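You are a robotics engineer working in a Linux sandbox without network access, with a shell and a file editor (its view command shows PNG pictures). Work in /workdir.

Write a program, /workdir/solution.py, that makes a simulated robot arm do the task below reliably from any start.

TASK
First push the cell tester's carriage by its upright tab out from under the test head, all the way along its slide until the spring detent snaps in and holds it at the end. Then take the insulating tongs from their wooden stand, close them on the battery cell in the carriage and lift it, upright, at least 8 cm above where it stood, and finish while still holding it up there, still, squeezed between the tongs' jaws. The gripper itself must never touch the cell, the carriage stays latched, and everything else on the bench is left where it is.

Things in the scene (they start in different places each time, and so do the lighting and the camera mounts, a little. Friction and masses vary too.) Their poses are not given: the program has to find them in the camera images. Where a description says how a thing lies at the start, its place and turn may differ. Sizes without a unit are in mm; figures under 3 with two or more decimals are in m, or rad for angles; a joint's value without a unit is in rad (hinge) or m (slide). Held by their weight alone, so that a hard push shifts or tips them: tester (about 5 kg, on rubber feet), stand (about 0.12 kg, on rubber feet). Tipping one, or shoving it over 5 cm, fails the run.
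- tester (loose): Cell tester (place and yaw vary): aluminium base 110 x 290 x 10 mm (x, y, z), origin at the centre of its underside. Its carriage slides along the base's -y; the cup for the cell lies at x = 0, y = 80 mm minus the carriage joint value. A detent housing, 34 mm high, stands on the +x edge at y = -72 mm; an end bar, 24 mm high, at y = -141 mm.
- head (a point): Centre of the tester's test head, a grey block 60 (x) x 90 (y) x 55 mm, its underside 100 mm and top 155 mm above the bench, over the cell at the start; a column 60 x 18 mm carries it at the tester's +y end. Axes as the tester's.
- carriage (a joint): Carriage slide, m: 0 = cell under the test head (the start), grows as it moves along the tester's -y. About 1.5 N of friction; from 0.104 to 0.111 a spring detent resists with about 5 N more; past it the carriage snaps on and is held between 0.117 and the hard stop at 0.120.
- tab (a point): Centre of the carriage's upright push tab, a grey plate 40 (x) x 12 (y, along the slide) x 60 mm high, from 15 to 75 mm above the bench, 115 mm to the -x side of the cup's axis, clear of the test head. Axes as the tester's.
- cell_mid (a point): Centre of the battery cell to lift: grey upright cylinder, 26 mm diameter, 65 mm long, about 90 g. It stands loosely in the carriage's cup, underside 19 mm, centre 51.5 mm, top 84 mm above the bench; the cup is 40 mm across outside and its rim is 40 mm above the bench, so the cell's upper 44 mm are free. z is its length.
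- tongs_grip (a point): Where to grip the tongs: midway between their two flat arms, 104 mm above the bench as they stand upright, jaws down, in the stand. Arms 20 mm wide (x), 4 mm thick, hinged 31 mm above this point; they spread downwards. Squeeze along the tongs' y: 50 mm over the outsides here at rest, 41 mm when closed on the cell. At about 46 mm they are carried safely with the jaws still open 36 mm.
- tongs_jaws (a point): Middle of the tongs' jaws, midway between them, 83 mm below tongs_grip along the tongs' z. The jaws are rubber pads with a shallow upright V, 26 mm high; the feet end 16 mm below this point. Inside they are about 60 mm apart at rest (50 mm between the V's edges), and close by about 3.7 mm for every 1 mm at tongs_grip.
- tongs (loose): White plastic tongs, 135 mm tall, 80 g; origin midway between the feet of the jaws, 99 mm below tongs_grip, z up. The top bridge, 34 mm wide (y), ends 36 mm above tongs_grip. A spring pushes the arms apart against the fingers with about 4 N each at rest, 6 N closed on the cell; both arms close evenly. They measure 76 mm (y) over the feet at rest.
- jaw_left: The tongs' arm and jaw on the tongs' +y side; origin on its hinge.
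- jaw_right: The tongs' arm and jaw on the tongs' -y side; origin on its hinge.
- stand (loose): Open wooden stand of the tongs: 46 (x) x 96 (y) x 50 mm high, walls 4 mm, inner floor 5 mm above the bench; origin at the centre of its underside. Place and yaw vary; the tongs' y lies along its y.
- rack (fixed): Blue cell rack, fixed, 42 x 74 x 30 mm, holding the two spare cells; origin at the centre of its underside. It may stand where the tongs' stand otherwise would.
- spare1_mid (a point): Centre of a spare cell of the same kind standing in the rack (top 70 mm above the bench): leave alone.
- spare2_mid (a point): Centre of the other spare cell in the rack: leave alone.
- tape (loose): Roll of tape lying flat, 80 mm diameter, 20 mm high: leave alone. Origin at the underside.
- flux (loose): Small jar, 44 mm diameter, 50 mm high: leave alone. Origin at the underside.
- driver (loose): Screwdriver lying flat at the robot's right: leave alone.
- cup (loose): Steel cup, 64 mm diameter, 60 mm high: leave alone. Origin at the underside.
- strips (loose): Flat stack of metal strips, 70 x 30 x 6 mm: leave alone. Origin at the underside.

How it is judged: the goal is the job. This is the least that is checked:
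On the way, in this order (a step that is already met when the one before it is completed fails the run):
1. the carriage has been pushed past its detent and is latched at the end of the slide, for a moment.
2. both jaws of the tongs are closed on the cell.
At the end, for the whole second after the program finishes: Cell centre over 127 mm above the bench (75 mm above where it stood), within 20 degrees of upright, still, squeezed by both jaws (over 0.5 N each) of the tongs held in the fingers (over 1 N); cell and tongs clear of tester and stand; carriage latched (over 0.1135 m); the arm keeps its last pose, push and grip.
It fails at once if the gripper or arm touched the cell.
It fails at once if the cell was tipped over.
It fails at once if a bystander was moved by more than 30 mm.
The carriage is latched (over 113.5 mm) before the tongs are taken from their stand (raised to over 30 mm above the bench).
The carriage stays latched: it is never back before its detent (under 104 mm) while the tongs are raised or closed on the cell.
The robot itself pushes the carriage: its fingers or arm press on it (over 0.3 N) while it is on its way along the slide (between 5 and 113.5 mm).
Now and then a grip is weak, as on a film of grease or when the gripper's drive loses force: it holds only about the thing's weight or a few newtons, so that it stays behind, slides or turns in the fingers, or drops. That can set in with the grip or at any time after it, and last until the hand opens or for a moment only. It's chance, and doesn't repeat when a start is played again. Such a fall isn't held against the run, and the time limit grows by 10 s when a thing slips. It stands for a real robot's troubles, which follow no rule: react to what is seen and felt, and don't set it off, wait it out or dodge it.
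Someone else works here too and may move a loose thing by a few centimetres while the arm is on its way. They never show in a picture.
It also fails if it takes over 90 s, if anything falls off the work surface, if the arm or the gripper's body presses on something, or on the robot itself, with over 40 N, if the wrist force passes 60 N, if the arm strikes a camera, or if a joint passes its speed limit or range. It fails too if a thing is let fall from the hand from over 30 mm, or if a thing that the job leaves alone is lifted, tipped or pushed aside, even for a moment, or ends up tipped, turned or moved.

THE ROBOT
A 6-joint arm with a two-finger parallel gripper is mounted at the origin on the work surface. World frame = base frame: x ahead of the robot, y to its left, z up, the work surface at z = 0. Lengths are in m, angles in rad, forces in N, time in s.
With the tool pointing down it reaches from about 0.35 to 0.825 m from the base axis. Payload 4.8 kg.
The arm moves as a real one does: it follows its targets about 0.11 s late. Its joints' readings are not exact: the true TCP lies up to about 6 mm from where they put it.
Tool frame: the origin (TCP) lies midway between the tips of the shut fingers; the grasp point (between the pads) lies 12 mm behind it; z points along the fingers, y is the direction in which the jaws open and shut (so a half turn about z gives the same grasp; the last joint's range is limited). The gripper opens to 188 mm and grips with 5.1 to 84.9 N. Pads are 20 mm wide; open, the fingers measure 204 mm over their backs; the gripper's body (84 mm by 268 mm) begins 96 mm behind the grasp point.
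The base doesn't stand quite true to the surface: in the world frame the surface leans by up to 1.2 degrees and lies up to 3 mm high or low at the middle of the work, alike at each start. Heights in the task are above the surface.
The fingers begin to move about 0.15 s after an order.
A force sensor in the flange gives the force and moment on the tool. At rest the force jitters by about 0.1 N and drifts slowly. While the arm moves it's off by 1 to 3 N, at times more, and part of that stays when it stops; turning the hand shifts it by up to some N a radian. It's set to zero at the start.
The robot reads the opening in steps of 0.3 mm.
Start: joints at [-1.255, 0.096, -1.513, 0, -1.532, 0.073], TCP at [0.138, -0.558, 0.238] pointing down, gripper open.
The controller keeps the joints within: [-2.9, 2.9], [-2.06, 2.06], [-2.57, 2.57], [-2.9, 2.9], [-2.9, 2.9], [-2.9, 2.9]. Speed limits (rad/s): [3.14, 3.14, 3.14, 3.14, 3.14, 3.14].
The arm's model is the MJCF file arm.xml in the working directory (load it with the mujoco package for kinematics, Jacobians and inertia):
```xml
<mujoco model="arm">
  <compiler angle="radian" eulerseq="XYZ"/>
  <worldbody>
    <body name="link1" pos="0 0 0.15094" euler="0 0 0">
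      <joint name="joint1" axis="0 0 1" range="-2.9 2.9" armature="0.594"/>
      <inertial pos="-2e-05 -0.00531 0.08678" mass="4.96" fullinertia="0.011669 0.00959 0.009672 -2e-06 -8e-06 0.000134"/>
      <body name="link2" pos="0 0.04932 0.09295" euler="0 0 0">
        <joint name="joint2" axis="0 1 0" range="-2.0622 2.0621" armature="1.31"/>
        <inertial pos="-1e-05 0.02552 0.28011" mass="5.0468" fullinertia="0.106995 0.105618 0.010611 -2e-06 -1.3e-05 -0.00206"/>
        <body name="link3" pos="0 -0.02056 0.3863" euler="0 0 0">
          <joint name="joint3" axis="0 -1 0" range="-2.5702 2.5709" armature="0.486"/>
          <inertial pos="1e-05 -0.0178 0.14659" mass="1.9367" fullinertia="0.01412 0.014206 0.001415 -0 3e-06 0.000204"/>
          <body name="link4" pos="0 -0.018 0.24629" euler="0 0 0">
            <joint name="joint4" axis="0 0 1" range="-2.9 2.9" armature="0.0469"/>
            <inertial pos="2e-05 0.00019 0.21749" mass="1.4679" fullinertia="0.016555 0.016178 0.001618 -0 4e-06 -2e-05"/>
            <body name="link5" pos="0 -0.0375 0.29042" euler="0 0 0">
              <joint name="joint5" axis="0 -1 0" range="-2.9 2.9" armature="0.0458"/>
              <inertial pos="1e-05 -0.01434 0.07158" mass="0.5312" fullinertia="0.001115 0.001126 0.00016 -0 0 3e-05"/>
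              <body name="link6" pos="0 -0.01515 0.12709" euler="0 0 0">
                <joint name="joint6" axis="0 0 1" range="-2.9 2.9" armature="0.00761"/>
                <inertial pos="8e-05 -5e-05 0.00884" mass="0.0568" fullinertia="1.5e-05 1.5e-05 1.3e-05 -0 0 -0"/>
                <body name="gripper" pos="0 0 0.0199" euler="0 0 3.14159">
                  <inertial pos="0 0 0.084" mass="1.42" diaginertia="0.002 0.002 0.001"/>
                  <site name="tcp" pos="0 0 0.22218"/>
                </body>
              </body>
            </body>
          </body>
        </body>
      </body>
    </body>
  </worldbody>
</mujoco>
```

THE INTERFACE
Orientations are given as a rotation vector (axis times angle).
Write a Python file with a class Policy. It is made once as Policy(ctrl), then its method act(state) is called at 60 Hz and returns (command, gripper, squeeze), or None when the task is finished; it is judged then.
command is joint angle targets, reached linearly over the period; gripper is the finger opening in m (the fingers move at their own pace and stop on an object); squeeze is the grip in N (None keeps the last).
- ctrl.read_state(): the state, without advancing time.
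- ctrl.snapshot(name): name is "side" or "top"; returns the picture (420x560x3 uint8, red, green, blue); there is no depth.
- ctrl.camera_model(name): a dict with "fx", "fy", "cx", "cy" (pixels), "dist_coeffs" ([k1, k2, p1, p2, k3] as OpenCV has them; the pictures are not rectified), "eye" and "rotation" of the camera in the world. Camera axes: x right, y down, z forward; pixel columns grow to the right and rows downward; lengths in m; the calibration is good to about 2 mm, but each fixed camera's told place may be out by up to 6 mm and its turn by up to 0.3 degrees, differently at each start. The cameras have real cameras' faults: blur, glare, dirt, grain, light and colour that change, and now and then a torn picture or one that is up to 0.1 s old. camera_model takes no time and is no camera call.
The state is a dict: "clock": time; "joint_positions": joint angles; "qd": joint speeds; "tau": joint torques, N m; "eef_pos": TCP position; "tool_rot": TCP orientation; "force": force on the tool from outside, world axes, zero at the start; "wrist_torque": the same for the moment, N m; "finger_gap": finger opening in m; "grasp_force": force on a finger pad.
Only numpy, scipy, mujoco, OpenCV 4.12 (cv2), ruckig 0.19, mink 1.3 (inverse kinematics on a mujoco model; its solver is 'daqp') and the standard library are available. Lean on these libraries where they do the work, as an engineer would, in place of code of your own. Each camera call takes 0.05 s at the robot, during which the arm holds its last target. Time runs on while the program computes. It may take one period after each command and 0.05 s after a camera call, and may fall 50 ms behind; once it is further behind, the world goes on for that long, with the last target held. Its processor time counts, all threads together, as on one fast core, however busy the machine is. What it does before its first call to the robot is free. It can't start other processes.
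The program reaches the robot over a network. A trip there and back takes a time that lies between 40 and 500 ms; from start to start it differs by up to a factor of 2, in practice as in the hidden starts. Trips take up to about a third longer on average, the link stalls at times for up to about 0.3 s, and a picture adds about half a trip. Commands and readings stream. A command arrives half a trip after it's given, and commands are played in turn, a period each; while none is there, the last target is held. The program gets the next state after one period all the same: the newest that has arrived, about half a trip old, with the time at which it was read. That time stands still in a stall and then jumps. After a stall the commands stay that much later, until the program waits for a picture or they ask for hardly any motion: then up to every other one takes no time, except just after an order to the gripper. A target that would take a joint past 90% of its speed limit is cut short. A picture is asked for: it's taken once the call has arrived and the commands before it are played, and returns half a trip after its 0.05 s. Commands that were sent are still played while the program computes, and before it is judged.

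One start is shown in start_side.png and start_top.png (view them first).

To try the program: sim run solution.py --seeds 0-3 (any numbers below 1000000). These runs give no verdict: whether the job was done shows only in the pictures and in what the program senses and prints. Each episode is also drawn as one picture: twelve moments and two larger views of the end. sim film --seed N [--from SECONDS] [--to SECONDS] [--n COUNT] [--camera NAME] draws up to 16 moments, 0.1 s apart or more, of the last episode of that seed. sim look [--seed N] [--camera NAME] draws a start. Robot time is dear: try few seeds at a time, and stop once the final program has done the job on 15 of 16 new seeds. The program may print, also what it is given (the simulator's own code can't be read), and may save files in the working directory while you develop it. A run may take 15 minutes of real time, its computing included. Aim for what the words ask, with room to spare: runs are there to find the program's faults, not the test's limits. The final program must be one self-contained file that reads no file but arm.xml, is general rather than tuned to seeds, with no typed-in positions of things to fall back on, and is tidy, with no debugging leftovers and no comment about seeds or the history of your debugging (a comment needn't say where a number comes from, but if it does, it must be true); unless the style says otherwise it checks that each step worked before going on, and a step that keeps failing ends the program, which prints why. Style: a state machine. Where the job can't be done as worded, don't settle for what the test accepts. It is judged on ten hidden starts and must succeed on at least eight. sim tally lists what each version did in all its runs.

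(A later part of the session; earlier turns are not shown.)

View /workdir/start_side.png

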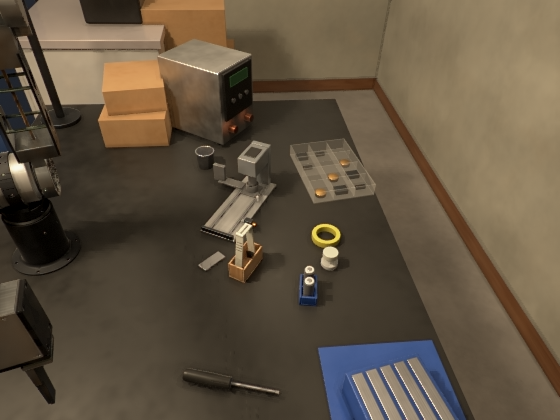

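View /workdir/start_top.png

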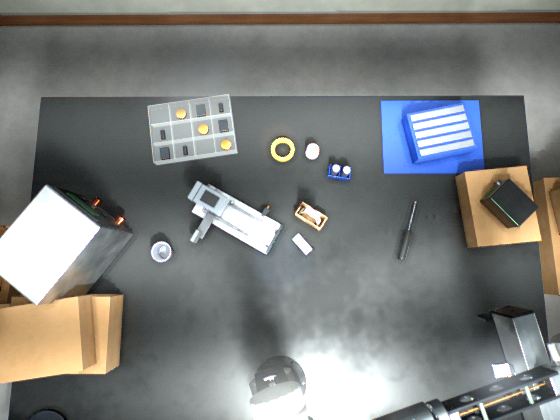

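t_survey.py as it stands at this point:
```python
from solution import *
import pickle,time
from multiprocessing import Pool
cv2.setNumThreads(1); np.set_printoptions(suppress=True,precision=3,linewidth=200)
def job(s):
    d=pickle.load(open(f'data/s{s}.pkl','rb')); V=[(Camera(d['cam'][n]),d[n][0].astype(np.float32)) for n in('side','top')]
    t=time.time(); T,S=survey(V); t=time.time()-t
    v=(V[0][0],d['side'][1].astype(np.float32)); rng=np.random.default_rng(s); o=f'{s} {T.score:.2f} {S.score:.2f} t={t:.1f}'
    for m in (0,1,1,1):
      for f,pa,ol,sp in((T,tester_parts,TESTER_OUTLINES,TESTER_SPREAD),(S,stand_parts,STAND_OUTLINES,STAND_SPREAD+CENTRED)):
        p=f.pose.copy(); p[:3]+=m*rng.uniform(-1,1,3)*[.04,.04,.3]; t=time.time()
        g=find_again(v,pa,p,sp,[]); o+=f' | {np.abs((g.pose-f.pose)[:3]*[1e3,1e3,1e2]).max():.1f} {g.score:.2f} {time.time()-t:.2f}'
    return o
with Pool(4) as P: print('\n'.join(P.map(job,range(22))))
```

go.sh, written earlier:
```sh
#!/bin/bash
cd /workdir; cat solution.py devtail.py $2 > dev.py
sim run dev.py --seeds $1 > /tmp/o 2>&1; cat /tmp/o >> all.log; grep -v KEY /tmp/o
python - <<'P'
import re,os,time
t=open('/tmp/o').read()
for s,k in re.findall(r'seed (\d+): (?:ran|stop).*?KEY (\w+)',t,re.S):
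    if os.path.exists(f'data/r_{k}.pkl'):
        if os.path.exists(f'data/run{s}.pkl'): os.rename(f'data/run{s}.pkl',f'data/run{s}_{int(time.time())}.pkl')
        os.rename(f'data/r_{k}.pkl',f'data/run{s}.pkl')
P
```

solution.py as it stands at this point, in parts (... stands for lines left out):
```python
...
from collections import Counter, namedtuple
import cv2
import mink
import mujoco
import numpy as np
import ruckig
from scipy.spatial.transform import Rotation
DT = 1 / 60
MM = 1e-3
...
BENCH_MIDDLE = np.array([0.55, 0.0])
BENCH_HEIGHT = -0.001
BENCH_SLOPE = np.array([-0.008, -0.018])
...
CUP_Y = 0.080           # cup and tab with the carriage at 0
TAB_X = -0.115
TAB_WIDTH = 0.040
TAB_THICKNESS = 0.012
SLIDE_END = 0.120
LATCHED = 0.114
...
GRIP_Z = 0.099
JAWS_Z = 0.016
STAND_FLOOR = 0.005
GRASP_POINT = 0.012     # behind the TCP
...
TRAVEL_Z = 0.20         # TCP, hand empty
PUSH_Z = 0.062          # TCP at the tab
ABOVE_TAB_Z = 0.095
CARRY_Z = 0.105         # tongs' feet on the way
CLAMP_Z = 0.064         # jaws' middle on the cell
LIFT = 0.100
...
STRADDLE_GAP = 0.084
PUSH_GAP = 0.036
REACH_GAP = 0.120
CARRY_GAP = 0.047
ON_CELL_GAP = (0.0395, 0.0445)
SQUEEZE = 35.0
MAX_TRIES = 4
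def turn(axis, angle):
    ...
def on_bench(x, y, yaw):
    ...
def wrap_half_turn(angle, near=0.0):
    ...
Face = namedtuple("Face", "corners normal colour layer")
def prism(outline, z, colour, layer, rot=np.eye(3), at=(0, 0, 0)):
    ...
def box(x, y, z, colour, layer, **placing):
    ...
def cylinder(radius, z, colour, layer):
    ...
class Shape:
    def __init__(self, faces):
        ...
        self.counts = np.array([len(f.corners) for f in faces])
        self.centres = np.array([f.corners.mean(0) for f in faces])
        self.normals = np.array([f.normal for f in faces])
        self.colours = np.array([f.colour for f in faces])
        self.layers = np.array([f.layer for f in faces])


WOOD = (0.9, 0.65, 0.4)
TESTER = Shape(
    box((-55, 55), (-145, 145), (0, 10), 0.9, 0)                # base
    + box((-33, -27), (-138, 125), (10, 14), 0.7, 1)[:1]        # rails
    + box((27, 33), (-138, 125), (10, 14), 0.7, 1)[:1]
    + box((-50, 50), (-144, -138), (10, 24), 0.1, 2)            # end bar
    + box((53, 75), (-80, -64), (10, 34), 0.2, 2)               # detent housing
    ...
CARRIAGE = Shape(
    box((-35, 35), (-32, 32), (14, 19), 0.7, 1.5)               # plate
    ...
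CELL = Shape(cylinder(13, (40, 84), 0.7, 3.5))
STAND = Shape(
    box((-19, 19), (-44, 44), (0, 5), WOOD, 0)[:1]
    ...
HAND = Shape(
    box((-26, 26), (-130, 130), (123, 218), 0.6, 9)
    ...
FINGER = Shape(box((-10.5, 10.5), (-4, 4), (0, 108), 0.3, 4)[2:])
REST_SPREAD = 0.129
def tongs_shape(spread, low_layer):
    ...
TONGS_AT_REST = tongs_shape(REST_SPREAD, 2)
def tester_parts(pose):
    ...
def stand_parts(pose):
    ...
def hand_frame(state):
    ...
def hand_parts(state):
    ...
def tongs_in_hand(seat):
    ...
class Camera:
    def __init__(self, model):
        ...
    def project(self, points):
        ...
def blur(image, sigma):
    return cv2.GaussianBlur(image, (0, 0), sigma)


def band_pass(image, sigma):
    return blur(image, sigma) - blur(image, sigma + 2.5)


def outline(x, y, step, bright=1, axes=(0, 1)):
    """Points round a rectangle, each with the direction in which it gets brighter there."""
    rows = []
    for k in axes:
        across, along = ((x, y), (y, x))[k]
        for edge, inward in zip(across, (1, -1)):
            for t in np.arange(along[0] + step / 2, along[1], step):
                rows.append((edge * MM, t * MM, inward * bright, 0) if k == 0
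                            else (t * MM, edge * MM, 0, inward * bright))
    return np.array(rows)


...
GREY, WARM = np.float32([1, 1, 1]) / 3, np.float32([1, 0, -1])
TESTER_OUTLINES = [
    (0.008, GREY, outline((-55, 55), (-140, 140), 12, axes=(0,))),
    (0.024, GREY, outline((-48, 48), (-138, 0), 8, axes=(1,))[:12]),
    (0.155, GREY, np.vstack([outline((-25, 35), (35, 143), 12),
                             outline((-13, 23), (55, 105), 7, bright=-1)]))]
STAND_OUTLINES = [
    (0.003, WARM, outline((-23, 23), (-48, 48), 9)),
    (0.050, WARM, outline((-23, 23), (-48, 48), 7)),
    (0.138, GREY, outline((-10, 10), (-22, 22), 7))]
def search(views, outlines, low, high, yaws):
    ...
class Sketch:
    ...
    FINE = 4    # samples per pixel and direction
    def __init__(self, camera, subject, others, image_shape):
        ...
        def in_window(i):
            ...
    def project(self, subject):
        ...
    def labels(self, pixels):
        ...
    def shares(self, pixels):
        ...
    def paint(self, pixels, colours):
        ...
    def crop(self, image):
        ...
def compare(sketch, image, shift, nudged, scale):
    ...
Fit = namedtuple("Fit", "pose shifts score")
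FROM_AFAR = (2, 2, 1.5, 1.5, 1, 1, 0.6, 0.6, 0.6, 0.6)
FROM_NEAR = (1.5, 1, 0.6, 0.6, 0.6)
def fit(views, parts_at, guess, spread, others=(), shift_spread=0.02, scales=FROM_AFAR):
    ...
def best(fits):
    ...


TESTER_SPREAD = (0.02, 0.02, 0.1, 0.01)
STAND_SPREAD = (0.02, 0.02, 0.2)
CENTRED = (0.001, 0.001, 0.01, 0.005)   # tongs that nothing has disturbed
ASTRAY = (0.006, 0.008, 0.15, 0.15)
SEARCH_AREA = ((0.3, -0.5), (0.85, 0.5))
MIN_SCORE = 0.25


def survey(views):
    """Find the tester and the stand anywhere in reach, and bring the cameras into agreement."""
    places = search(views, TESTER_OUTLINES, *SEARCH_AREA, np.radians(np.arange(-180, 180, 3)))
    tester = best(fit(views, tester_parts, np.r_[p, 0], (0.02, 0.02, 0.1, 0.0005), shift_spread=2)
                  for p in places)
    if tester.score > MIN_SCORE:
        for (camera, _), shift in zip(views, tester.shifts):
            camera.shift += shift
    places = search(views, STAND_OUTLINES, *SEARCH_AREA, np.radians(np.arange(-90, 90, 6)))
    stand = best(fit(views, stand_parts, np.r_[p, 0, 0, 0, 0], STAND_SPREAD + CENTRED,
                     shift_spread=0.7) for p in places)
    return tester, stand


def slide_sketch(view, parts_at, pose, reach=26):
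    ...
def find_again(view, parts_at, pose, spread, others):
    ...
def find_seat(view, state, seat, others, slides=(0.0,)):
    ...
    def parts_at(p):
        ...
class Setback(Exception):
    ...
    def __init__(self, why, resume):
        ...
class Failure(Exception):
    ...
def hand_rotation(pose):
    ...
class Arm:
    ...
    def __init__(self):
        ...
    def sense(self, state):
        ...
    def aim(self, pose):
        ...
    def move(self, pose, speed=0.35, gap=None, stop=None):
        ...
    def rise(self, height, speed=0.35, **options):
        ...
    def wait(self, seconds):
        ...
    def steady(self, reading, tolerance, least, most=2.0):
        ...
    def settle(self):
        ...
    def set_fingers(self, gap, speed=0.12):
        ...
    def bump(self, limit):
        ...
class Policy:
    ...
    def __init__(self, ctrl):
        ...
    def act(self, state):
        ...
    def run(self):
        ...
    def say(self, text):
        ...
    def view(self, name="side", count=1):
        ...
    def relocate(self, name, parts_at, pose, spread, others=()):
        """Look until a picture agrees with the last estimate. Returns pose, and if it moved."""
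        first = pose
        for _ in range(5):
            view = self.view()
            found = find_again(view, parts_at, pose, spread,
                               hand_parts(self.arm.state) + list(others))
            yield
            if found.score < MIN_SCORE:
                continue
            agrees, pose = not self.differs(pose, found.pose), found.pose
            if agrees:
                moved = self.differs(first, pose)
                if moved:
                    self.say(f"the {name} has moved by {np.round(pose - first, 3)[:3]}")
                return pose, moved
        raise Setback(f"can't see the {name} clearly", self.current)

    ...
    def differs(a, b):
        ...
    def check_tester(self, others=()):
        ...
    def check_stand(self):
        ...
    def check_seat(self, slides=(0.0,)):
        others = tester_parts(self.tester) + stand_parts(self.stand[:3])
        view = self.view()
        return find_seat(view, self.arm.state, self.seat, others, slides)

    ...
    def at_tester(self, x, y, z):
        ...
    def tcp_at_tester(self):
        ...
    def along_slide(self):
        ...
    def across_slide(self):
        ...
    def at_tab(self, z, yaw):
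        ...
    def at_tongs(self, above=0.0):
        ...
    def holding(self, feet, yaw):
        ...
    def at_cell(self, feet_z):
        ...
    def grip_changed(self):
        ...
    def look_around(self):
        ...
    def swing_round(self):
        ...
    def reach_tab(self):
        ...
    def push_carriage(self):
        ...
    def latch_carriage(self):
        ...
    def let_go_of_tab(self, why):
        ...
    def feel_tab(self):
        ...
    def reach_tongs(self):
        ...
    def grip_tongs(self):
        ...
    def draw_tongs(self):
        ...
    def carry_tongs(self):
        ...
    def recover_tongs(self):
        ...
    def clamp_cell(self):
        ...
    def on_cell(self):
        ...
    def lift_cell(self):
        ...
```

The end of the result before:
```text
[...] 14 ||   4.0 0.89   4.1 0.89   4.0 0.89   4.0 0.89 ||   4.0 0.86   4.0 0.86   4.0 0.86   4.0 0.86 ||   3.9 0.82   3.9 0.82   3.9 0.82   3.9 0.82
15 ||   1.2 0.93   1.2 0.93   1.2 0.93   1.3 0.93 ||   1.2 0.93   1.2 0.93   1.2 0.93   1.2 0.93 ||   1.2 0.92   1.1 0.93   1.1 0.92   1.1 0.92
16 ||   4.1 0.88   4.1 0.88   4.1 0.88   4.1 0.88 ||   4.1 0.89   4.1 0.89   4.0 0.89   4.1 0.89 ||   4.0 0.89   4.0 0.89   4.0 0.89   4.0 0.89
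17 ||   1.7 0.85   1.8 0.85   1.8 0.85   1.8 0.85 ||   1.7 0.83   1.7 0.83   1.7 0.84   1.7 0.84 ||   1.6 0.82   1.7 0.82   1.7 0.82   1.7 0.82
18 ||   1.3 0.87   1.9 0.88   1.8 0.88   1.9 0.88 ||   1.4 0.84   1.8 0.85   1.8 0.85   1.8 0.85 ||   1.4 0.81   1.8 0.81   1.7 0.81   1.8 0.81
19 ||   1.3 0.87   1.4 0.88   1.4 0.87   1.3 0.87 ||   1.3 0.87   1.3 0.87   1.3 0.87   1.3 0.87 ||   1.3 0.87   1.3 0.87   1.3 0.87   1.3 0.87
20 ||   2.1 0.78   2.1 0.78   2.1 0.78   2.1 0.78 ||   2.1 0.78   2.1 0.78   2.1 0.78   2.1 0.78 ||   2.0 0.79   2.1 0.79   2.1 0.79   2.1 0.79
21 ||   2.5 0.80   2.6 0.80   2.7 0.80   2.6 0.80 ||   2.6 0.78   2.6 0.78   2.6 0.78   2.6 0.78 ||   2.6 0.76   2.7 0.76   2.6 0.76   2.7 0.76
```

```bash
cd /workdir; python - <<'E'
t=open('solution.py').read()
t=t.replace("WOOD = (0.9, 0.65, 0.4)","WOOD = (1.3, 0.65, 0.0)     # as it looks in a vivid picture")
t=t.replace('''def outline(''','''def vivid(view):
    """The view with stronger colours, in which wood stands out even in glare or shadow."""
    camera, image = view
    grey = image.mean(2, keepdims=True)
    return camera, grey + 4 * (image - grey)


def outline(''')
t=t.replace('''    stand = best(fit(views, stand_parts''','''    views = [vivid(view) for view in views]
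    stand = best(fit(views, stand_parts''')
t=t.replace('''            view = self.view()
            found = find_again(view,''','''            view = vivid(self.view()) if name == "stand" else self.view()
            found = find_again(view,''')
t=t.replace("MIN_SCORE = 0.25","MIN_SCORE = 0.35")
open('solution.py','w').write(t)
E
export OMP_NUM_THREADS=1 OPENBLAS_NUM_THREADS=1; python t_survey.py | cut -c1-60; unset OMP_NUM_THREADS OPENBLAS_NUM_THREADS; time ./go.sh 0-3
```

```text
0 0.80 0.81 t=1.8 | 0.2 0.79 0.22 | 0.7 0.79 0.15 | 0.3 0.79
1 0.75 0.77 t=1.6 | 0.5 0.69 0.24 | 1.4 0.78 0.13 | 0.5 0.69
2 0.76 0.70 t=2.0 | 0.3 0.78 0.24 | 1.3 0.74 0.13 | 0.3 0.78
3 0.78 0.79 t=1.6 | 0.4 0.74 0.27 | 0.3 0.88 0.14 | 0.4 0.74
4 0.78 0.77 t=1.7 | 0.5 0.69 0.24 | 2.2 0.84 0.11 | 0.7 0.70
5 0.73 0.71 t=1.5 | 0.4 0.78 0.23 | 1.1 0.69 0.14 | 0.4 0.77
6 0.78 0.73 t=2.2 | 0.4 0.78 0.23 | 0.4 0.88 0.14 | 0.4 0.78
7 0.82 0.79 t=1.6 | 0.4 0.82 0.22 | 1.5 0.87 0.12 | 0.4 0.82
8 0.88 0.83 t=1.8 | 0.1 0.88 0.27 | 0.8 0.88 0.13 | 0.6 0.87
9 0.67 0.60 t=1.6 | 0.5 0.80 0.22 | 1.0 0.87 0.13 | 0.6 0.80
10 0.82 0.80 t=1.7 | 0.4 0.76 0.24 | 2.3 0.88 0.15 | 0.3 0.7
11 0.67 0.76 t=1.3 | 0.4 0.75 0.18 | 2.2 0.87 0.10 | 0.4 0.7
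12 0.81 0.77 t=2.1 | 0.7 0.84 0.21 | 1.9 0.90 0.14 | 1.0 0.8
13 0.74 0.63 t=1.4 | 0.1 0.75 0.21 | 0.2 0.45 0.37 | 0.1 0.7
14 0.77 0.79 t=1.7 | 0.1 0.75 0.25 | 2.4 0.88 0.14 | 0.1 0.7
15 0.70 0.75 t=1.8 | 0.2 0.59 0.23 | 1.9 0.88 0.15 | 0.2 0.5
16 0.81 0.74 t=1.8 | 0.3 0.76 0.23 | 2.1 0.85 0.12 | 0.2 0.7
17 0.81 0.79 t=1.7 | 0.1 0.77 0.27 | 1.4 0.85 0.12 | 0.0 0.7
18 0.69 0.72 t=2.1 | 0.4 0.73 0.25 | 1.1 0.88 0.15 | 0.4 0.7
19 0.85 0.78 t=1.7 | 0.1 0.84 0.19 | 1.1 0.87 0.15 | 0.2 0.8
20 0.85 0.76 t=2.2 | 0.2 0.82 0.27 | 1.7 0.78 0.14 | 0.1 0.8
21 0.71 0.72 t=1.5 | 0.2 0.61 0.22 | 2.8 0.71 0.12 | 0.3 0.6
seed 0: ran (61.46 s, 5.14 s of it while the program computed)
  peaks (forces smoothed over 0.04 s; joint_speed as a share of its limit): {'wrist_N': 18.03, 'joint_speed': 0.52}
  printed:
      1.4 s, look_around:   tester 538.0 203.3 -518.2 0.2 0.79 [-1.1 -0.4 -0.5 -0.9] stand 501.8 -120.2 621.8 0.5 -1.6 -1.4 -1.6 0.80
      6.5 s, reach_tab:   [tester_parts] d=-0.2 -0.8 -0.2 | -0.8 s=0.76
      8.2 s, reach_tab:   [tester_parts] d=-0.4 -0.7 0.6 | -0.9 s=0.73
     12.1 s, push_carriage:   [tester_parts] d=-0.2 -0.2 -0.8 | 78.1 s=0.74
     15.9 s, feel_tab:   peak push 15.2, at stop 14.3
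     18.4 s, feel_tab:   [tester_parts] d=-4.4 -5.9 38.5 | 105.4 s=0.77
     19.1 s, feel_tab:   [tester_parts] d=-0.0 -0.1 0.2 | 104.9 s=0.77
     19.3 s, feel_tab: the tester has moved by [-0.004 -0.006  0.039]
     19.3 s, feel_tab: the tester moved after the push
     19.3 s, reach_tab:   offset 0.0 0.0 0.0
     22.3 s, reach_tab:   [tester_parts] d=0.0 -0.0 -1.0 | 105.1 s=0.78
     24.3 s, reach_tab:   [tester_parts] d=0.1 -0.0 -0.7 | 105.4 s=0.75
     26.9 s, push_carriage:   [tester_parts] d=-0.6 -1.0 10.2 | 108.1 s=0.74
     29.5 s, feel_tab:   peak push 14.7, at stop 13.4
     31.6 s, feel_tab:   [tester_parts] d=-5.3 -8.0 54.1 | 104.5 s=0.75
     32.4 s, feel_tab:   [tester_parts] d=-0.0 -0.0 0.1 | 104.5 s=0.75
     32.5 s, feel_tab: the tester has moved by [-0.005 -0.008  0.054]
     32.5 s, feel_tab: the tester moved after the push
     32.5 s, reach_tab:   offset 0.0 0.0 0.0
     35.6 s, reach_tab:   [tester_parts] d=0.0 -0.1 0.1 | 104.2 s=0.76
     37.7 s, reach_tab:   [tester_parts] d=0.1 -0.2 -0.1 | 104.5 s=0.73
     40.2 s, push_carriage:   [tester_parts] d=-0.3 -0.9 8.2 | 107.0 s=0.77
     42.9 s, feel_tab:   peak push 14.3, at stop 13.5
     45.3 s, feel_tab:   [tester_parts] d=-4.6 -8.4 54.3 | 104.9 s=0.74
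     46.0 s, feel_tab:   [tester_parts] d=-0.0 -0.1 0.0 | 104.8 s=0.74
     46.2 s, feel_tab: the tester has moved by [-0.005 -0.009  0.054]
     46.2 s, feel_tab: the tester moved after the push
     46.2 s, reach_tab:   offset 0.0 0.0 0.0
     49.4 s, reach_tab:   [tester_parts] d=0.2 0.1 0.4 | 104.9 s=0.77
     51.4 s, reach_tab:   [tester_parts] d=0.2 0.0 -0.5 | 105.2 s=0.74
     54.0 s, push_carriage:   [tester_parts] d=-0.2 -0.8 9.3 | 106.9 s=0.75
     56.6 s, feel_tab:   peak push 14.6, at stop 13.7
     59.1 s, feel_tab:   [tester_parts] d=-4.3 -8.6 55.5 | 105.3 s=0.70
     59.9 s, feel_tab:   [tester_parts] d=-0.0 -0.0 -0.1 | 105.2 s=0.70
     60.0 s, feel_tab: the tester has moved by [-0.004 -0.009  0.055]
     60.0 s, feel_tab: the tester moved after the push
     60.0 s, feel_tab: giving up: tried 4 times: the tester moved after the push
seed 1: ran (42.19 s, 2.83 s of it while the program computed)
  peaks (forces smoothed over 0.04 s; joint_speed as a share of its limit): {'wrist_N': 23.57, 'joint_speed': 0.72}
  printed:
      1.2 s, look_around:   tester 514.2 211.3 651.6 0.3 0.73 [ 2.6  1.  -2.4 -0.5] stand 529.1 -164.7 467.5 -2.9 -2.2 -6.2 -3.6 0.74
      5.9 s, reach_tab:   [tester_parts] d=-0.3 -0.2 -6.1 | 0.8 s=0.69
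      7.7 s, reach_tab:   [tester_parts] d=-0.1 -0.2 -4.5 | 0.4 s=0.61
     11.3 s, push_carriage:   [tester_parts] d=0.2 0.6 -8.4 | 79.0 s=0.50
     16.4 s, feel_tab:   peak push 21.7, at stop 13.1
     18.4 s, feel_tab:   [tester_parts] d=-0.8 -1.0 2.1 | 120.2 s=0.59
     22.3 s, reach_tongs:   offset 6.3 -4.7 0.0
     25.6 s, reach_tongs:   [stand_parts] d=0.8 -0.6 4.7 | -3.9 -2.9 -5.6 -2.1 s=0.76
     27.5 s, reach_tongs:   [stand_parts] d=-0.0 -0.1 0.1 | -4.2 -3.3 -4.0 -2.9 s=0.70
     31.3 s, draw_tongs:   [seat] 2.2 -0.6 12.7 shift [[ 0.9 -0.2]] s=0.44 F=4.1 gap=47.0
     34.4 s, carry_tongs:   [seat] 2.7 -0.1 -30.2 shift [[0.2 0.2]] s=0.82 F=4.1 gap=47.0
     34.7 s, carry_tongs:   [tester_parts] d=-0.4 -0.2 -5.1 | 121.4 s=0.59
     40.7 s, lift_cell:   [seat] 3.4 0.4 -16.1 shift [[-0. -0.]] s=0.74 F=34.8 gap=41.3
     40.8 s, done: the cell is held up in the tongs
seed 2: ran (64.44 s, 6.49 s of it while the program computed)
  peaks (forces smoothed over 0.04 s; joint_speed as a share of its limit): {'wrist_N': 19.12, 'joint_speed': 0.52}
  printed:
      1.7 s, look_around:   tester 505.2 135.4 -514.2 0.3 0.80 [-0.4 -2.  -1.4 -0.6] stand 534.4 -159.0 182.3 1.3 -0.7 -4.1 0.7 0.75
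      6.6 s, reach_tab:   [tester_parts] d=0.0 -0.1 4.7 | 0.2 s=0.78
      8.5 s, reach_tab:   [tester_parts] d=0.1 -0.0 4.5 | 0.2 s=0.77
     12.3 s, push_carriage:   [tester_parts] d=0.0 -0.0 3.9 | 81.4 s=0.76
     16.0 s, feel_tab:   peak push 16.5, at stop 15.6
     18.5 s, feel_tab:   [tester_parts] d=-2.6 -4.3 31.4 | 105.7 s=0.74
     19.4 s, feel_tab:   [tester_parts] d=0.0 -0.1 0.4 | 105.3 s=0.74
     19.6 s, feel_tab: the tester has moved by [-0.003 -0.004  0.032]
     19.6 s, feel_tab: the tester moved after the push
     19.6 s, reach_tab:   offset 0.0 0.0 0.0
     22.9 s, reach_tab:   [tester_parts] d=0.1 -0.0 -0.9 | 105.4 s=0.77
     25.0 s, reach_tab:   [tester_parts] d=0.0 -0.2 -0.1 | 105.6 s=0.76
     27.6 s, push_carriage:   [tester_parts] d=-1.4 -2.5 13.9 | 107.7 s=0.76
     30.6 s, feel_tab:   peak push 16.0, at stop 14.7
     33.0 s, feel_tab:   [tester_parts] d=-5.4 -9.3 56.2 | 104.7 s=0.72
     33.9 s, feel_tab:   [tester_parts] d=-0.0 -0.1 0.5 | 104.5 s=0.72
     34.0 s, feel_tab: the tester has moved by [-0.005 -0.009  0.057]
     34.0 s, feel_tab: the tester moved after the push
     34.0 s, reach_tab:   offset 0.0 0.0 0.0
     37.4 s, reach_tab:   [tester_parts] d=0.0 -0.0 -0.3 | 104.5 s=0.75
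     39.5 s, reach_tab:   [tester_parts] d=0.0 -0.0 -0.3 | 104.8 s=0.75
     42.2 s, push_carriage:   [tester_parts] d=-0.5 -1.4 8.8 | 108.6 s=0.75
     44.7 s, feel_tab:   peak push 15.7, at stop 15.0
     47.2 s, feel_tab:   [tester_parts] d=-3.7 -8.0 49.5 | 105.3 s=0.71
     48.2 s, feel_tab:   [tester_parts] d=0.0 -0.0 0.3 | 105.1 s=0.71
     48.4 s, feel_tab: the tester has moved by [-0.004 -0.008  0.05 ]
     48.4 s, feel_tab: the tester moved after the push
     48.4 s, reach_tab:   offset 0.0 0.0 0.0
     51.6 s, reach_tab:   [tester_parts] d=0.0 -0.0 -0.9 | 105.0 s=0.76
     53.7 s, reach_tab:   [tester_parts] d=0.1 -0.1 -0.8 | 105.4 s=0.76
     56.3 s, push_carriage:   [tester_parts] d=-0.7 -2.1 11.9 | 106.5 s=0.76
     59.5 s, feel_tab:   peak push 16.3, at stop 15.6
     61.9 s, feel_tab:   [tester_parts] d=-4.1 -10.0 62.0 | 105.3 s=0.69
     62.8 s, feel_tab:   [tester_parts] d=-0.0 -0.0 0.1 | 105.2 s=0.69
     63.0 s, feel_tab: the tester has moved by [-0.004 -0.01   0.062]
     63.0 s, feel_tab: the tester moved after the push
     63.0 s, feel_tab: giving up: tried 4 times: the tester moved after the push
seed 3: ran (40.44 s, 2.31 s of it while the program computed)
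  peaks (forces smoothed over 0.04 s; joint_speed as a share of its limit): {'wrist_N': 24.63, 'joint_speed': 0.6}
  printed:
      1.2 s, look_around:   tester 615.4 64.9 251.0 0.6 0.78 [-0.4  0.8  1.2  0.6] stand 596.5 -238.4 -416.0 -0.6 -0.8 -4.9 2.2 0.82
      5.5 s, reach_tab:   [tester_parts] d=-0.0 0.2 -5.2 | 0.8 s=0.72
      7.2 s, reach_tab:   [tester_parts] d=-0.1 0.2 -3.8 | 0.7 s=0.71
     11.1 s, push_carriage:   [tester_parts] d=0.0 0.4 2.2 | 82.5 s=0.66
     15.8 s, feel_tab:   peak push 23.6, at stop 12.6
     17.8 s, feel_tab:   [tester_parts] d=0.3 0.5 0.6 | 120.0 s=0.68
     21.3 s, reach_tongs:   offset -4.0 -2.2 0.0
     24.4 s, reach_tongs:   [stand_parts] d=-0.1 0.3 -0.4 | -0.8 -1.1 -4.1 3.3 s=0.84
     26.3 s, reach_tongs:   [stand_parts] d=0.3 0.2 0.9 | -2.0 -0.1 -7.1 0.7 s=0.81
     30.1 s, draw_tongs:   [seat] -1.2 -0.8 -15.1 shift [[-0.2 -0.3]] s=0.72 F=4.2 gap=47.0
     32.6 s, carry_tongs:   [seat] -3.2 4.5 21.0 shift [[-0.2 -0.1]] s=0.75 F=4.2 gap=47.0
     32.9 s, carry_tongs:   [tester_parts] d=0.6 0.3 -2.7 | 119.9 s=0.62
     39.0 s, lift_cell:   [seat] -0.6 4.8 -67.3 shift [[-0.5 -0.1]] s=0.54 F=34.9 gap=41.3
     39.0 s, done: the cell is held up in the tongs
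seed 0 drawn, picture: /workdir/pics/film_28_0.png
seed 1 drawn, picture: /workdir/pics/film_28_1.png
seed 2 drawn, picture: /workdir/pics/film_28_2.png
seed 3 drawn, picture: /workdir/pics/film_28_3.png
4 run

real	2m19.446s
user	0m0.102s
sys	0m0.023s
```

```bash
cd /workdir; cat > lg.py <<'E'
from solution import *
import pickle,sys
np.set_printoptions(suppress=True,linewidth=200,precision=2)
d=pickle.load(open(f'data/run{sys.argv[1]}.pkl','rb')); t0,t1,step=float(sys.argv[2]),float(sys.argv[3]),int(sys.argv[4])
T=[p['tester'] for p in d['pics'] if p['tester'] is not None and p['st']['clock']<t0][-1]; R,t=on_bench(*T[:3]); f0=None
for i,l in enumerate(d['log']):
    if t0<l['clock']<t1 and i%step==0:
        if f0 is None: f0=l['force']; m0=l['wrist_torque']
        p=R.T@(l['eef_pos']-t)*1e3
        print(l['tag'],'%.2f'%l['clock'],p,'s=%.1f'%(86-p[1]-l['finger_gap']*500),R.T@(l['eef_pos']-l['cmd'][:3])*1e3,'F',R.T@(l['force']-f0),'M',R.T@(l['wrist_torque']-m0),'g %.1f %.1f %.1f'%(l['gap']*1e3,l['finger_gap']*1e3,l['grasp_force']))
E
python lg.py 3 11.9 14.8 3; python lg.py 0 13 15 4
```

View /workdir/pics/film_28_0.png

```text
latch_carriage 11.94 [-114.97  -20.32   62.03] s=88.2 [0.03 4.43 0.03] F [0. 0. 0.] M [0. 0. 0.] g 36.0 36.2 0.8
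latch_carriage 11.99 [-114.96  -21.37   62.03] s=89.3 [0.04 4.42 0.03] F [ 0.2  -0.37 -0.38] M [-0.  0. -0.] g 36.0 36.2 0.8
latch_carriage 12.04 [-114.96  -22.4    62.03] s=90.3 [0.04 4.42 0.03] F [-0.32 -0.47 -0.25] M [0. 0. 0.] g 36.0 36.2 0.8
latch_carriage 12.09 [-114.95  -23.44   62.03] s=91.4 [0.05 4.42 0.03] F [ 0.08 -0.64 -0.11] M [ 0. -0. -0.] g 36.0 36.2 0.8
latch_carriage 12.14 [-114.96  -24.46   62.02] s=92.4 [0.04 4.43 0.02] F [ 0.15 -0.56  0.17] M [ 0. -0.  0.] g 36.0 36.2 0.8
latch_carriage 12.19 [-114.96  -25.48   62.01] s=93.4 [0.04 4.44 0.01] F [-0.14 -0.79  0.39] M [-0.   -0.01 -0.  ] g 36.0 36.2 0.8
latch_carriage 12.24 [-114.96  -26.52   62.01] s=94.4 [0.04 4.43 0.01] F [-0.21 -0.69  0.38] M [ 0. -0. -0.] g 36.0 36.2 0.8
latch_carriage 12.29 [-114.95  -27.54   62.03] s=95.5 [0.05 4.44 0.03] F [-0.11 -0.36  0.26] M [-0.01 -0.   -0.  ] g 36.0 36.2 0.8
latch_carriage 12.34 [-114.95  -28.55   62.01] s=96.5 [0.05 4.47 0.01] F [-0.48 -0.95  0.06] M [-0.   -0.01 -0.  ] g 36.0 36.2 0.8
latch_carriage 12.39 [-114.95  -29.58   62.01] s=97.5 [0.05 4.46 0.01] F [-0.05 -0.13  0.37] M [-0. -0.  0.] g 36.0 36.2 0.8
latch_carriage 12.44 [-114.94  -30.6    62.01] s=98.5 [0.06 4.48 0.01] F [-0.13 -0.72 -0.01] M [ 0.    0.01 -0.01] g 36.0 36.2 0.8
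latch_carriage 12.49 [-114.94  -31.62   62.01] s=99.5 [0.06 4.49 0.01] F [ 0.28 -0.61 -0.04] M [-0.    0.01  0.  ] g 36.0 36.2 0.8
latch_carriage 12.54 [-114.92  -32.65   62.  ] s=100.6 [ 0.08  4.5  -0.  ] F [ 0.25 -0.23 -0.06] M [ 0.   -0.04 -0.01] g 36.0 36.2 0.8
latch_carriage 12.59 [-114.92  -33.66   62.  ] s=101.6 [ 0.08  4.52 -0.  ] F [-0.1  -0.06 -0.85] M [ 0.   -0.03 -0.  ] g 36.0 36.2 0.8
latch_carriage 12.64 [-114.92  -34.7    61.99] s=102.6 [ 0.08  4.51 -0.01] F [ 0.34 -1.23 -0.09] M [-0.   -0.02 -0.  ] g 36.0 36.2 0.8
latch_carriage 12.69 [-114.92  -35.71   61.99] s=103.6 [ 0.08  4.53 -0.01] F [-0.23 -0.19  0.29] M [-0.   -0.01  0.  ] g 36.0 36.2 0.8
latch_carriage 12.74 [-114.91  -36.74   61.99] s=104.7 [ 0.09  4.53 -0.01] F [-0.22 -0.39 -0.07] M [ 0.   -0.01 -0.  ] g 36.0 36.2 0.8
latch_carriage 12.79 [-114.91  -37.57   61.98] s=105.5 [ 0.09  4.74 -0.02] F [-0.42  0.98  1.01] M [0.42 0.02 0.01] g 36.0 36.2 1.7
latch_carriage 12.84 [-114.92  -37.91   61.94] s=105.8 [ 0.08  5.43 -0.06] F [-1.07  4.43  1.55] M [1.09 0.16 0.04] g 36.0 36.2 3.1
latch_carriage 12.89 [-114.92  -38.22   61.9 ] s=106.1 [ 0.08  6.16 -0.1 ] F [-1.69  5.5   2.02] M [1.5  0.35 0.05] g 36.0 36.2 3.9
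latch_carriage 12.94 [-114.93  -38.41   61.83] s=106.3 [ 0.07  7.   -0.17] F [-2.05  7.49  3.45] M [1.9  0.56 0.07] g 36.0 36.2 4.8
latch_carriage 12.99 [-114.92  -38.56   61.79] s=106.5 [ 0.08  7.88 -0.21] F [-3.08  9.2   4.07] M [2.32 0.69 0.09] g 36.0 36.2 5.6
latch_carriage 13.04 [-114.93  -38.68   61.75] s=106.6 [ 0.07  8.79 -0.25] F [-3.19 10.73  4.74] M [2.69 0.7  0.1 ] g 36.0 36.2 6.4
latch_carriage 13.09 [-114.94  -38.8    61.7 ] s=106.7 [ 0.06  9.7  -0.3 ] F [-3.46 12.34  5.15] M [3.08 0.74 0.11] g 36.0 36.2 7.2
latch_carriage 13.14 [-114.94  -38.92   61.68] s=106.8 [ 0.06 10.61 -0.32] F [-3.6  14.03  5.47] M [3.45 0.77 0.11] g 36.0 36.2 8.0
latch_carriage 13.19 [-114.96  -39.03   61.62] s=106.9 [ 0.04 11.54 -0.38] F [-3.89 15.3   5.9 ] M [3.83 0.81 0.12] g 36.0 36.2 8.8
latch_carriage 13.24 [-114.95  -39.14   61.58] s=107.1 [ 0.05 12.44 -0.42] F [-4.2  17.06  6.5 ] M [4.22 0.85 0.13] g 36.0 36.2 9.7
latch_carriage 13.29 [-114.96  -39.25   61.54] s=107.2 [ 0.04 13.2  -0.46] F [-4.4  18.43  7.02] M [4.6  0.88 0.13] g 36.0 36.2 10.5
latch_carriage 13.34 [-114.96  -39.35   61.5 ] s=107.3 [ 0.04 13.74 -0.5 ] F [-4.5  20.27  7.85] M [4.99 0.92 0.14] g 36.0 36.2 11.3
latch_carriage 13.39 [-114.96  -39.77   61.47] s=107.7 [ 0.04 13.65 -0.53] F [-4.58 20.45  7.19] M [4.77 0.94 0.14] g 36.0 36.2 10.4
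latch_carriage 13.44 [-114.94  -43.51   61.64] s=111.4 [ 0.06 10.02 -0.36] F [-1.96  7.04  3.29] M [1.71 0.46 0.05] g 36.0 36.2 4.2
latch_carriage 13.49 [-114.84  -48.92   61.93] s=116.8 [ 0.16  4.61 -0.07] F [ 1.56 -1.83 -0.6 ] M [-0.27 -0.14 -0.03] g 36.0 36.2 0.4
latch_carriage 13.54 [-114.65  -52.31   62.06] s=120.2 [0.35 1.23 0.06] F [ 0.38 -1.24 -2.17] M [-0.08 -0.38 -0.03] g 36.0 36.2 0.8
latch_carriage 13.59 [-114.7   -52.93   61.97] s=120.8 [ 0.3   0.61 -0.03] F [ 1.21  2.08 -0.99] M [ 0.93 -0.37  0.02] g 36.0 36.2 3.0
latch_carriage 13.64 [-113.97  -52.44   62.18] s=120.4 [1.03 1.1  0.18] F [3.01 1.5  0.02] M [-0.   -0.47 -0.05] g 36.0 36.2 0.0
latch_carriage 13.69 [-113.93  -52.84   62.2 ] s=120.8 [1.07 0.7  0.2 ] F [1.54 0.67 0.63] M [ 0.38 -0.51 -0.05] g 36.0 36.2 1.6
latch_carriage 13.74 [-113.9   -52.87   62.23] s=120.8 [1.1  0.67 0.23] F [1.88 1.   0.19] M [ 0.45 -0.55 -0.04] g 36.0 36.2 1.7
latch_carriage 13.79 [-113.91  -52.87   62.22] s=120.8 [1.09 0.67 0.22] F [2.08 1.43 0.1 ] M [ 0.5  -0.56 -0.03] g 36.0 36.2 1.9
latch_carriage 13.84 [-113.9   -52.89   62.23] s=120.8 [1.1  0.66 0.23] F [ 2.12  1.63 -0.27] M [ 0.53 -0.58 -0.04] g 36.0 36.2 1.9
latch_carriage 13.89 [-113.91  -52.88   62.22] s=120.8 [1.09 0.75 0.22] F [ 2.3   1.74 -0.18] M [ 0.57 -0.59 -0.04] g 36.0 36.2 2.0
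latch_carriage 13.94 [-113.91  -52.89   62.21] s=120.8 [1.09 1.04 0.21] F [ 2.08  1.91 -0.03] M [ 0.61 -0.6  -0.03] g 36.0 36.2 2.1
latch_carriage 13.99 [-113.91  -52.89   62.21] s=120.8 [1.09 1.56 0.21] F [2.26 1.84 0.36] M [ 0.65 -0.6  -0.04] g 36.0 36.2 2.2
latch_carriage 14.04 [-113.91  -52.9    62.22] s=120.8 [1.09 2.19 0.22] F [ 2.38  2.15 -0.  ] M [ 0.7  -0.62 -0.03] g 36.0 36.2 2.3
latch_carriage 14.09 [-113.93  -52.91   62.2 ] s=120.8 [1.07 2.8  0.2 ] F [2.11 3.04 0.1 ] M [ 0.81 -0.64 -0.03] g 36.0 36.2 2.5
latch_carriage 14.14 [-113.93  -52.96   62.19] s=120.9 [1.07 3.24 0.19] F [2.57 3.89 0.2 ] M [ 1.07 -0.68 -0.03] g 36.0 36.2 3.1
latch_carriage 14.19 [-113.93  -53.02   62.15] s=120.9 [1.07 3.45 0.15] F [2.8  5.65 1.2 ] M [ 1.44 -0.72 -0.02] g 36.0 36.2 3.8
latch_carriage 14.24 [-113.94  -53.07   62.13] s=121.0 [1.06 3.46 0.13] F [3.08 7.27 1.11] M [ 1.87 -0.77 -0.03] g 36.0 36.2 4.7
latch_carriage 14.29 [-113.95  -53.13   62.12] s=121.1 [1.05 3.41 0.12] F [3.62 8.88 1.29] M [ 2.25 -0.84 -0.03] g 36.0 36.2 5.6
latch_carriage 14.34 [-113.95  -53.18   62.1 ] s=121.1 [1.05 3.36 0.1 ] F [ 3.42 10.36  1.74] M [ 2.55 -0.8  -0.03] g 36.0 36.2 6.2
latch_carriage 14.39 [-113.93  -53.19   62.09] s=121.1 [1.07 3.35 0.09] F [ 2.35 10.27  2.37] M [ 2.61 -0.69 -0.02] g 36.0 36.2 6.3
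latch_carriage 14.44 [-113.93  -53.19   62.08] s=121.1 [1.07 3.35 0.08] F [ 2.62 10.46  2.47] M [ 2.61 -0.64 -0.02] g 36.0 36.2 6.3
latch_carriage 14.49 [-113.93  -53.19   62.07] s=121.1 [1.07 3.35 0.07] F [ 2.71 10.39  2.76] M [ 2.61 -0.61 -0.01] g 36.0 36.2 6.3
latch_carriage 14.54 [-113.93  -53.19   62.08] s=121.1 [1.07 3.35 0.08] F [ 2.23 10.3   2.37] M [ 2.62 -0.61 -0.02] g 36.0 36.2 6.3
latch_carriage 14.59 [-113.93  -53.19   62.07] s=121.1 [1.07 3.35 0.07] F [ 2.48 10.64  2.61] M [ 2.62 -0.62 -0.02] g 36.0 36.2 6.3
latch_carriage 14.64 [-113.92  -53.2    62.08] s=121.1 [1.08 3.29 0.08] F [ 2.16 10.11  2.52] M [ 2.62 -0.61 -0.02] g 36.0 36.2 6.3
latch_carriage 14.69 [-113.93  -53.2    62.07] s=121.1 [1.07 2.93 0.07] F [ 2.32 10.34  2.6 ] M [ 2.62 -0.61 -0.02] g 36.0 36.2 6.3
latch_carriage 14.74 [-113.93  -53.19   62.07] s=121.1 [1.07 1.96 0.07] F [ 2.23 10.4   2.48] M [ 2.61 -0.62 -0.02] g 36.0 36.2 6.3
latch_carriage 14.79 [-113.92  -53.19   62.09] s=121.1 [1.08 0.29 0.09] F [ 2.27 10.78  2.39] M [ 2.62 -0.61 -0.01] g 36.0 36.2 6.3
latch_carriage 13.01 [-114.99  -22.94   61.92] s=90.9 [ 0.01  5.74 -0.08] F [0. 0. 0.] M [0. 0. 0.] g 36.0 36.2 0.8
latch_carriage 13.08 [-114.98  -24.61   61.94] s=92.5 [ 0.02  5.6  -0.06] F [-0.3   0.74  0.24] M [ 0.01 -0.    0.  ] g 36.0 36.2 0.8
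latch_carriage 13.15 [-114.97  -26.12   61.94] s=94.0 [ 0.03  5.63 -0.06] F [-0.16  0.34 -0.39] M [-0.    0.01  0.01] g 36.0 36.2 0.8
latch_carriage 13.21 [-114.97  -27.43   61.96] s=95.3 [ 0.03  5.86 -0.04] F [-0.47  0.16 -0.18] M [-0.01  0.01  0.  ] g 36.0 36.2 0.8
latch_carriage 13.28 [-114.96  -29.1    61.96] s=97.0 [ 0.04  5.72 -0.04] F [-0.83 -0.24 -0.7 ] M [-0.01  0.02 -0.  ] g 36.0 36.2 0.8
latch_carriage 13.34 [-114.95  -30.4    61.98] s=98.3 [ 0.05  5.96 -0.02] F [-1.01  0.31 -0.18] M [-0.01  0.03  0.  ] g 36.0 36.2 0.8
latch_carriage 13.42 [-114.95  -32.08   61.97] s=100.0 [ 0.05  5.81 -0.03] F [-1.23  0.67 -0.22] M [-0.01  0.05  0.  ] g 36.0 36.2 0.8
latch_carriage 13.48 [-114.94  -33.57   61.98] s=101.5 [ 0.06  5.85 -0.02] F [-1.78  0.44 -0.41] M [-0.01  0.05  0.  ] g 36.0 36.2 0.8
latch_carriage 13.55 [-114.92  -35.05   61.98] s=103.0 [ 0.08  5.91 -0.02] F [-1.27  0.58 -0.42] M [-0.01  0.05  0.01] g 36.0 36.2 0.8
latch_carriage 13.61 [-114.93  -36.34   61.99] s=104.3 [ 0.07  6.15 -0.01] F [-0.96  0.5  -0.42] M [-0.01  0.06 -0.01] g 36.0 36.2 0.8
latch_carriage 13.68 [-114.93  -38.23   61.99] s=106.2 [ 0.07  5.8  -0.01] F [-0.34  0.63 -0.32] M [-0.03 -0.02 -0.  ] g 36.0 36.2 0.8
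latch_carriage 13.75 [-114.94  -39.83   62.02] s=107.8 [0.06 5.73 0.02] F [-0.76  0.4  -0.33] M [ 0.   -0.06 -0.  ] g 36.0 36.2 0.8
latch_carriage 13.82 [-114.95  -41.31   62.03] s=109.2 [0.05 5.79 0.03] F [-0.27  0.65 -0.81] M [ 0.24 -0.05  0.  ] g 36.0 36.2 1.5
latch_carriage 13.88 [-114.93  -41.91   62.12] s=109.8 [0.07 6.73 0.12] F [ 0.7   7.19 -5.69] M [ 1.49 -0.34 -0.02] g 36.0 36.2 4.2
latch_carriage 13.95 [-114.9   -42.34   62.14] s=110.3 [0.1  7.83 0.14] F [ 0.   10.44 -7.46] M [ 2.24 -0.34 -0.01] g 36.0 36.2 5.9
latch_carriage 14.02 [-114.84  -42.62   62.16] s=110.5 [0.16 9.08 0.16] F [ 0.36 14.   -9.5 ] M [ 2.97 -0.29 -0.01] g 36.0 36.2 7.6
latch_carriage 14.07 [-114.8   -43.8    62.14] s=111.7 [0.2  9.45 0.14] F [ 0.83 12.97 -8.69] M [ 2.65 -0.32 -0.01] g 36.0 36.2 6.9
latch_carriage 14.14 [-114.79  -45.12   62.15] s=113.0 [0.21 9.65 0.15] F [  1.02  13.79 -10.12] M [ 2.81 -0.39  0.02] g 36.0 36.2 7.2
latch_carriage 14.22 [-114.79  -46.83   62.14] s=114.8 [0.21 9.4  0.14] F [ 1.02 12.4  -9.1 ] M [ 2.68 -0.33  0.03] g 36.0 36.2 6.9
latch_carriage 14.28 [-114.77  -48.01   62.16] s=115.9 [0.23 9.31 0.16] F [ 1.16 13.07 -9.59] M [ 2.8  -0.36  0.04] g 36.0 36.2 7.2
latch_carriage 14.35 [-114.77  -49.67   62.16] s=117.6 [0.23 8.15 0.16] F [ 1.03 13.   -9.31] M [ 2.76 -0.32  0.05] g 36.0 36.2 7.1
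latch_carriage 14.42 [-114.74  -51.07   62.17] s=119.0 [0.26 6.85 0.17] F [ 0.97 13.18 -9.15] M [ 2.73 -0.32  0.06] g 36.0 36.2 7.0
latch_carriage 14.48 [-114.72  -52.25   62.17] s=120.2 [0.28 5.67 0.17] F [ 0.63 12.82 -9.2 ] M [ 2.73 -0.3   0.06] g 36.0 36.2 7.0
latch_carriage 14.55 [-114.73  -53.     62.17] s=120.9 [0.27 4.93 0.17] F [ 0.58 12.61 -9.21] M [ 2.7  -0.28  0.06] g 36.0 36.2 7.0
latch_carriage 14.62 [-114.72  -53.3    62.19] s=121.2 [0.28 4.62 0.19] F [ 0.84 12.78 -9.35] M [ 2.74 -0.29  0.06] g 36.0 36.2 7.1
latch_carriage 14.68 [-114.72  -53.41   62.17] s=121.3 [0.28 4.51 0.17] F [ 0.82 12.96 -9.71] M [ 2.77 -0.29  0.05] g 36.0 36.2 7.1
latch_carriage 14.74 [-114.71  -53.42   62.18] s=121.3 [0.29 4.5  0.18] F [  0.83  12.98 -10.  ] M [ 2.77 -0.29  0.06] g 36.0 36.2 7.1
latch_carriage 14.82 [-114.71  -53.43   62.17] s=121.3 [0.29 4.36 0.17] F [ 0.77 12.91 -9.74] M [ 2.77 -0.3   0.06] g 36.0 36.2 7.1
latch_carriage 14.88 [-114.7   -53.43   62.19] s=121.3 [0.3  3.4  0.19] F [ 0.6  12.9  -9.76] M [ 2.78 -0.29  0.06] g 36.0 36.2 7.1
latch_carriage 14.95 [-114.71  -53.42   62.18] s=121.3 [0.29 1.14 0.18] F [ 0.69 12.97 -9.87] M [ 2.77 -0.3   0.07] g 36.0 36.2 7.1
```

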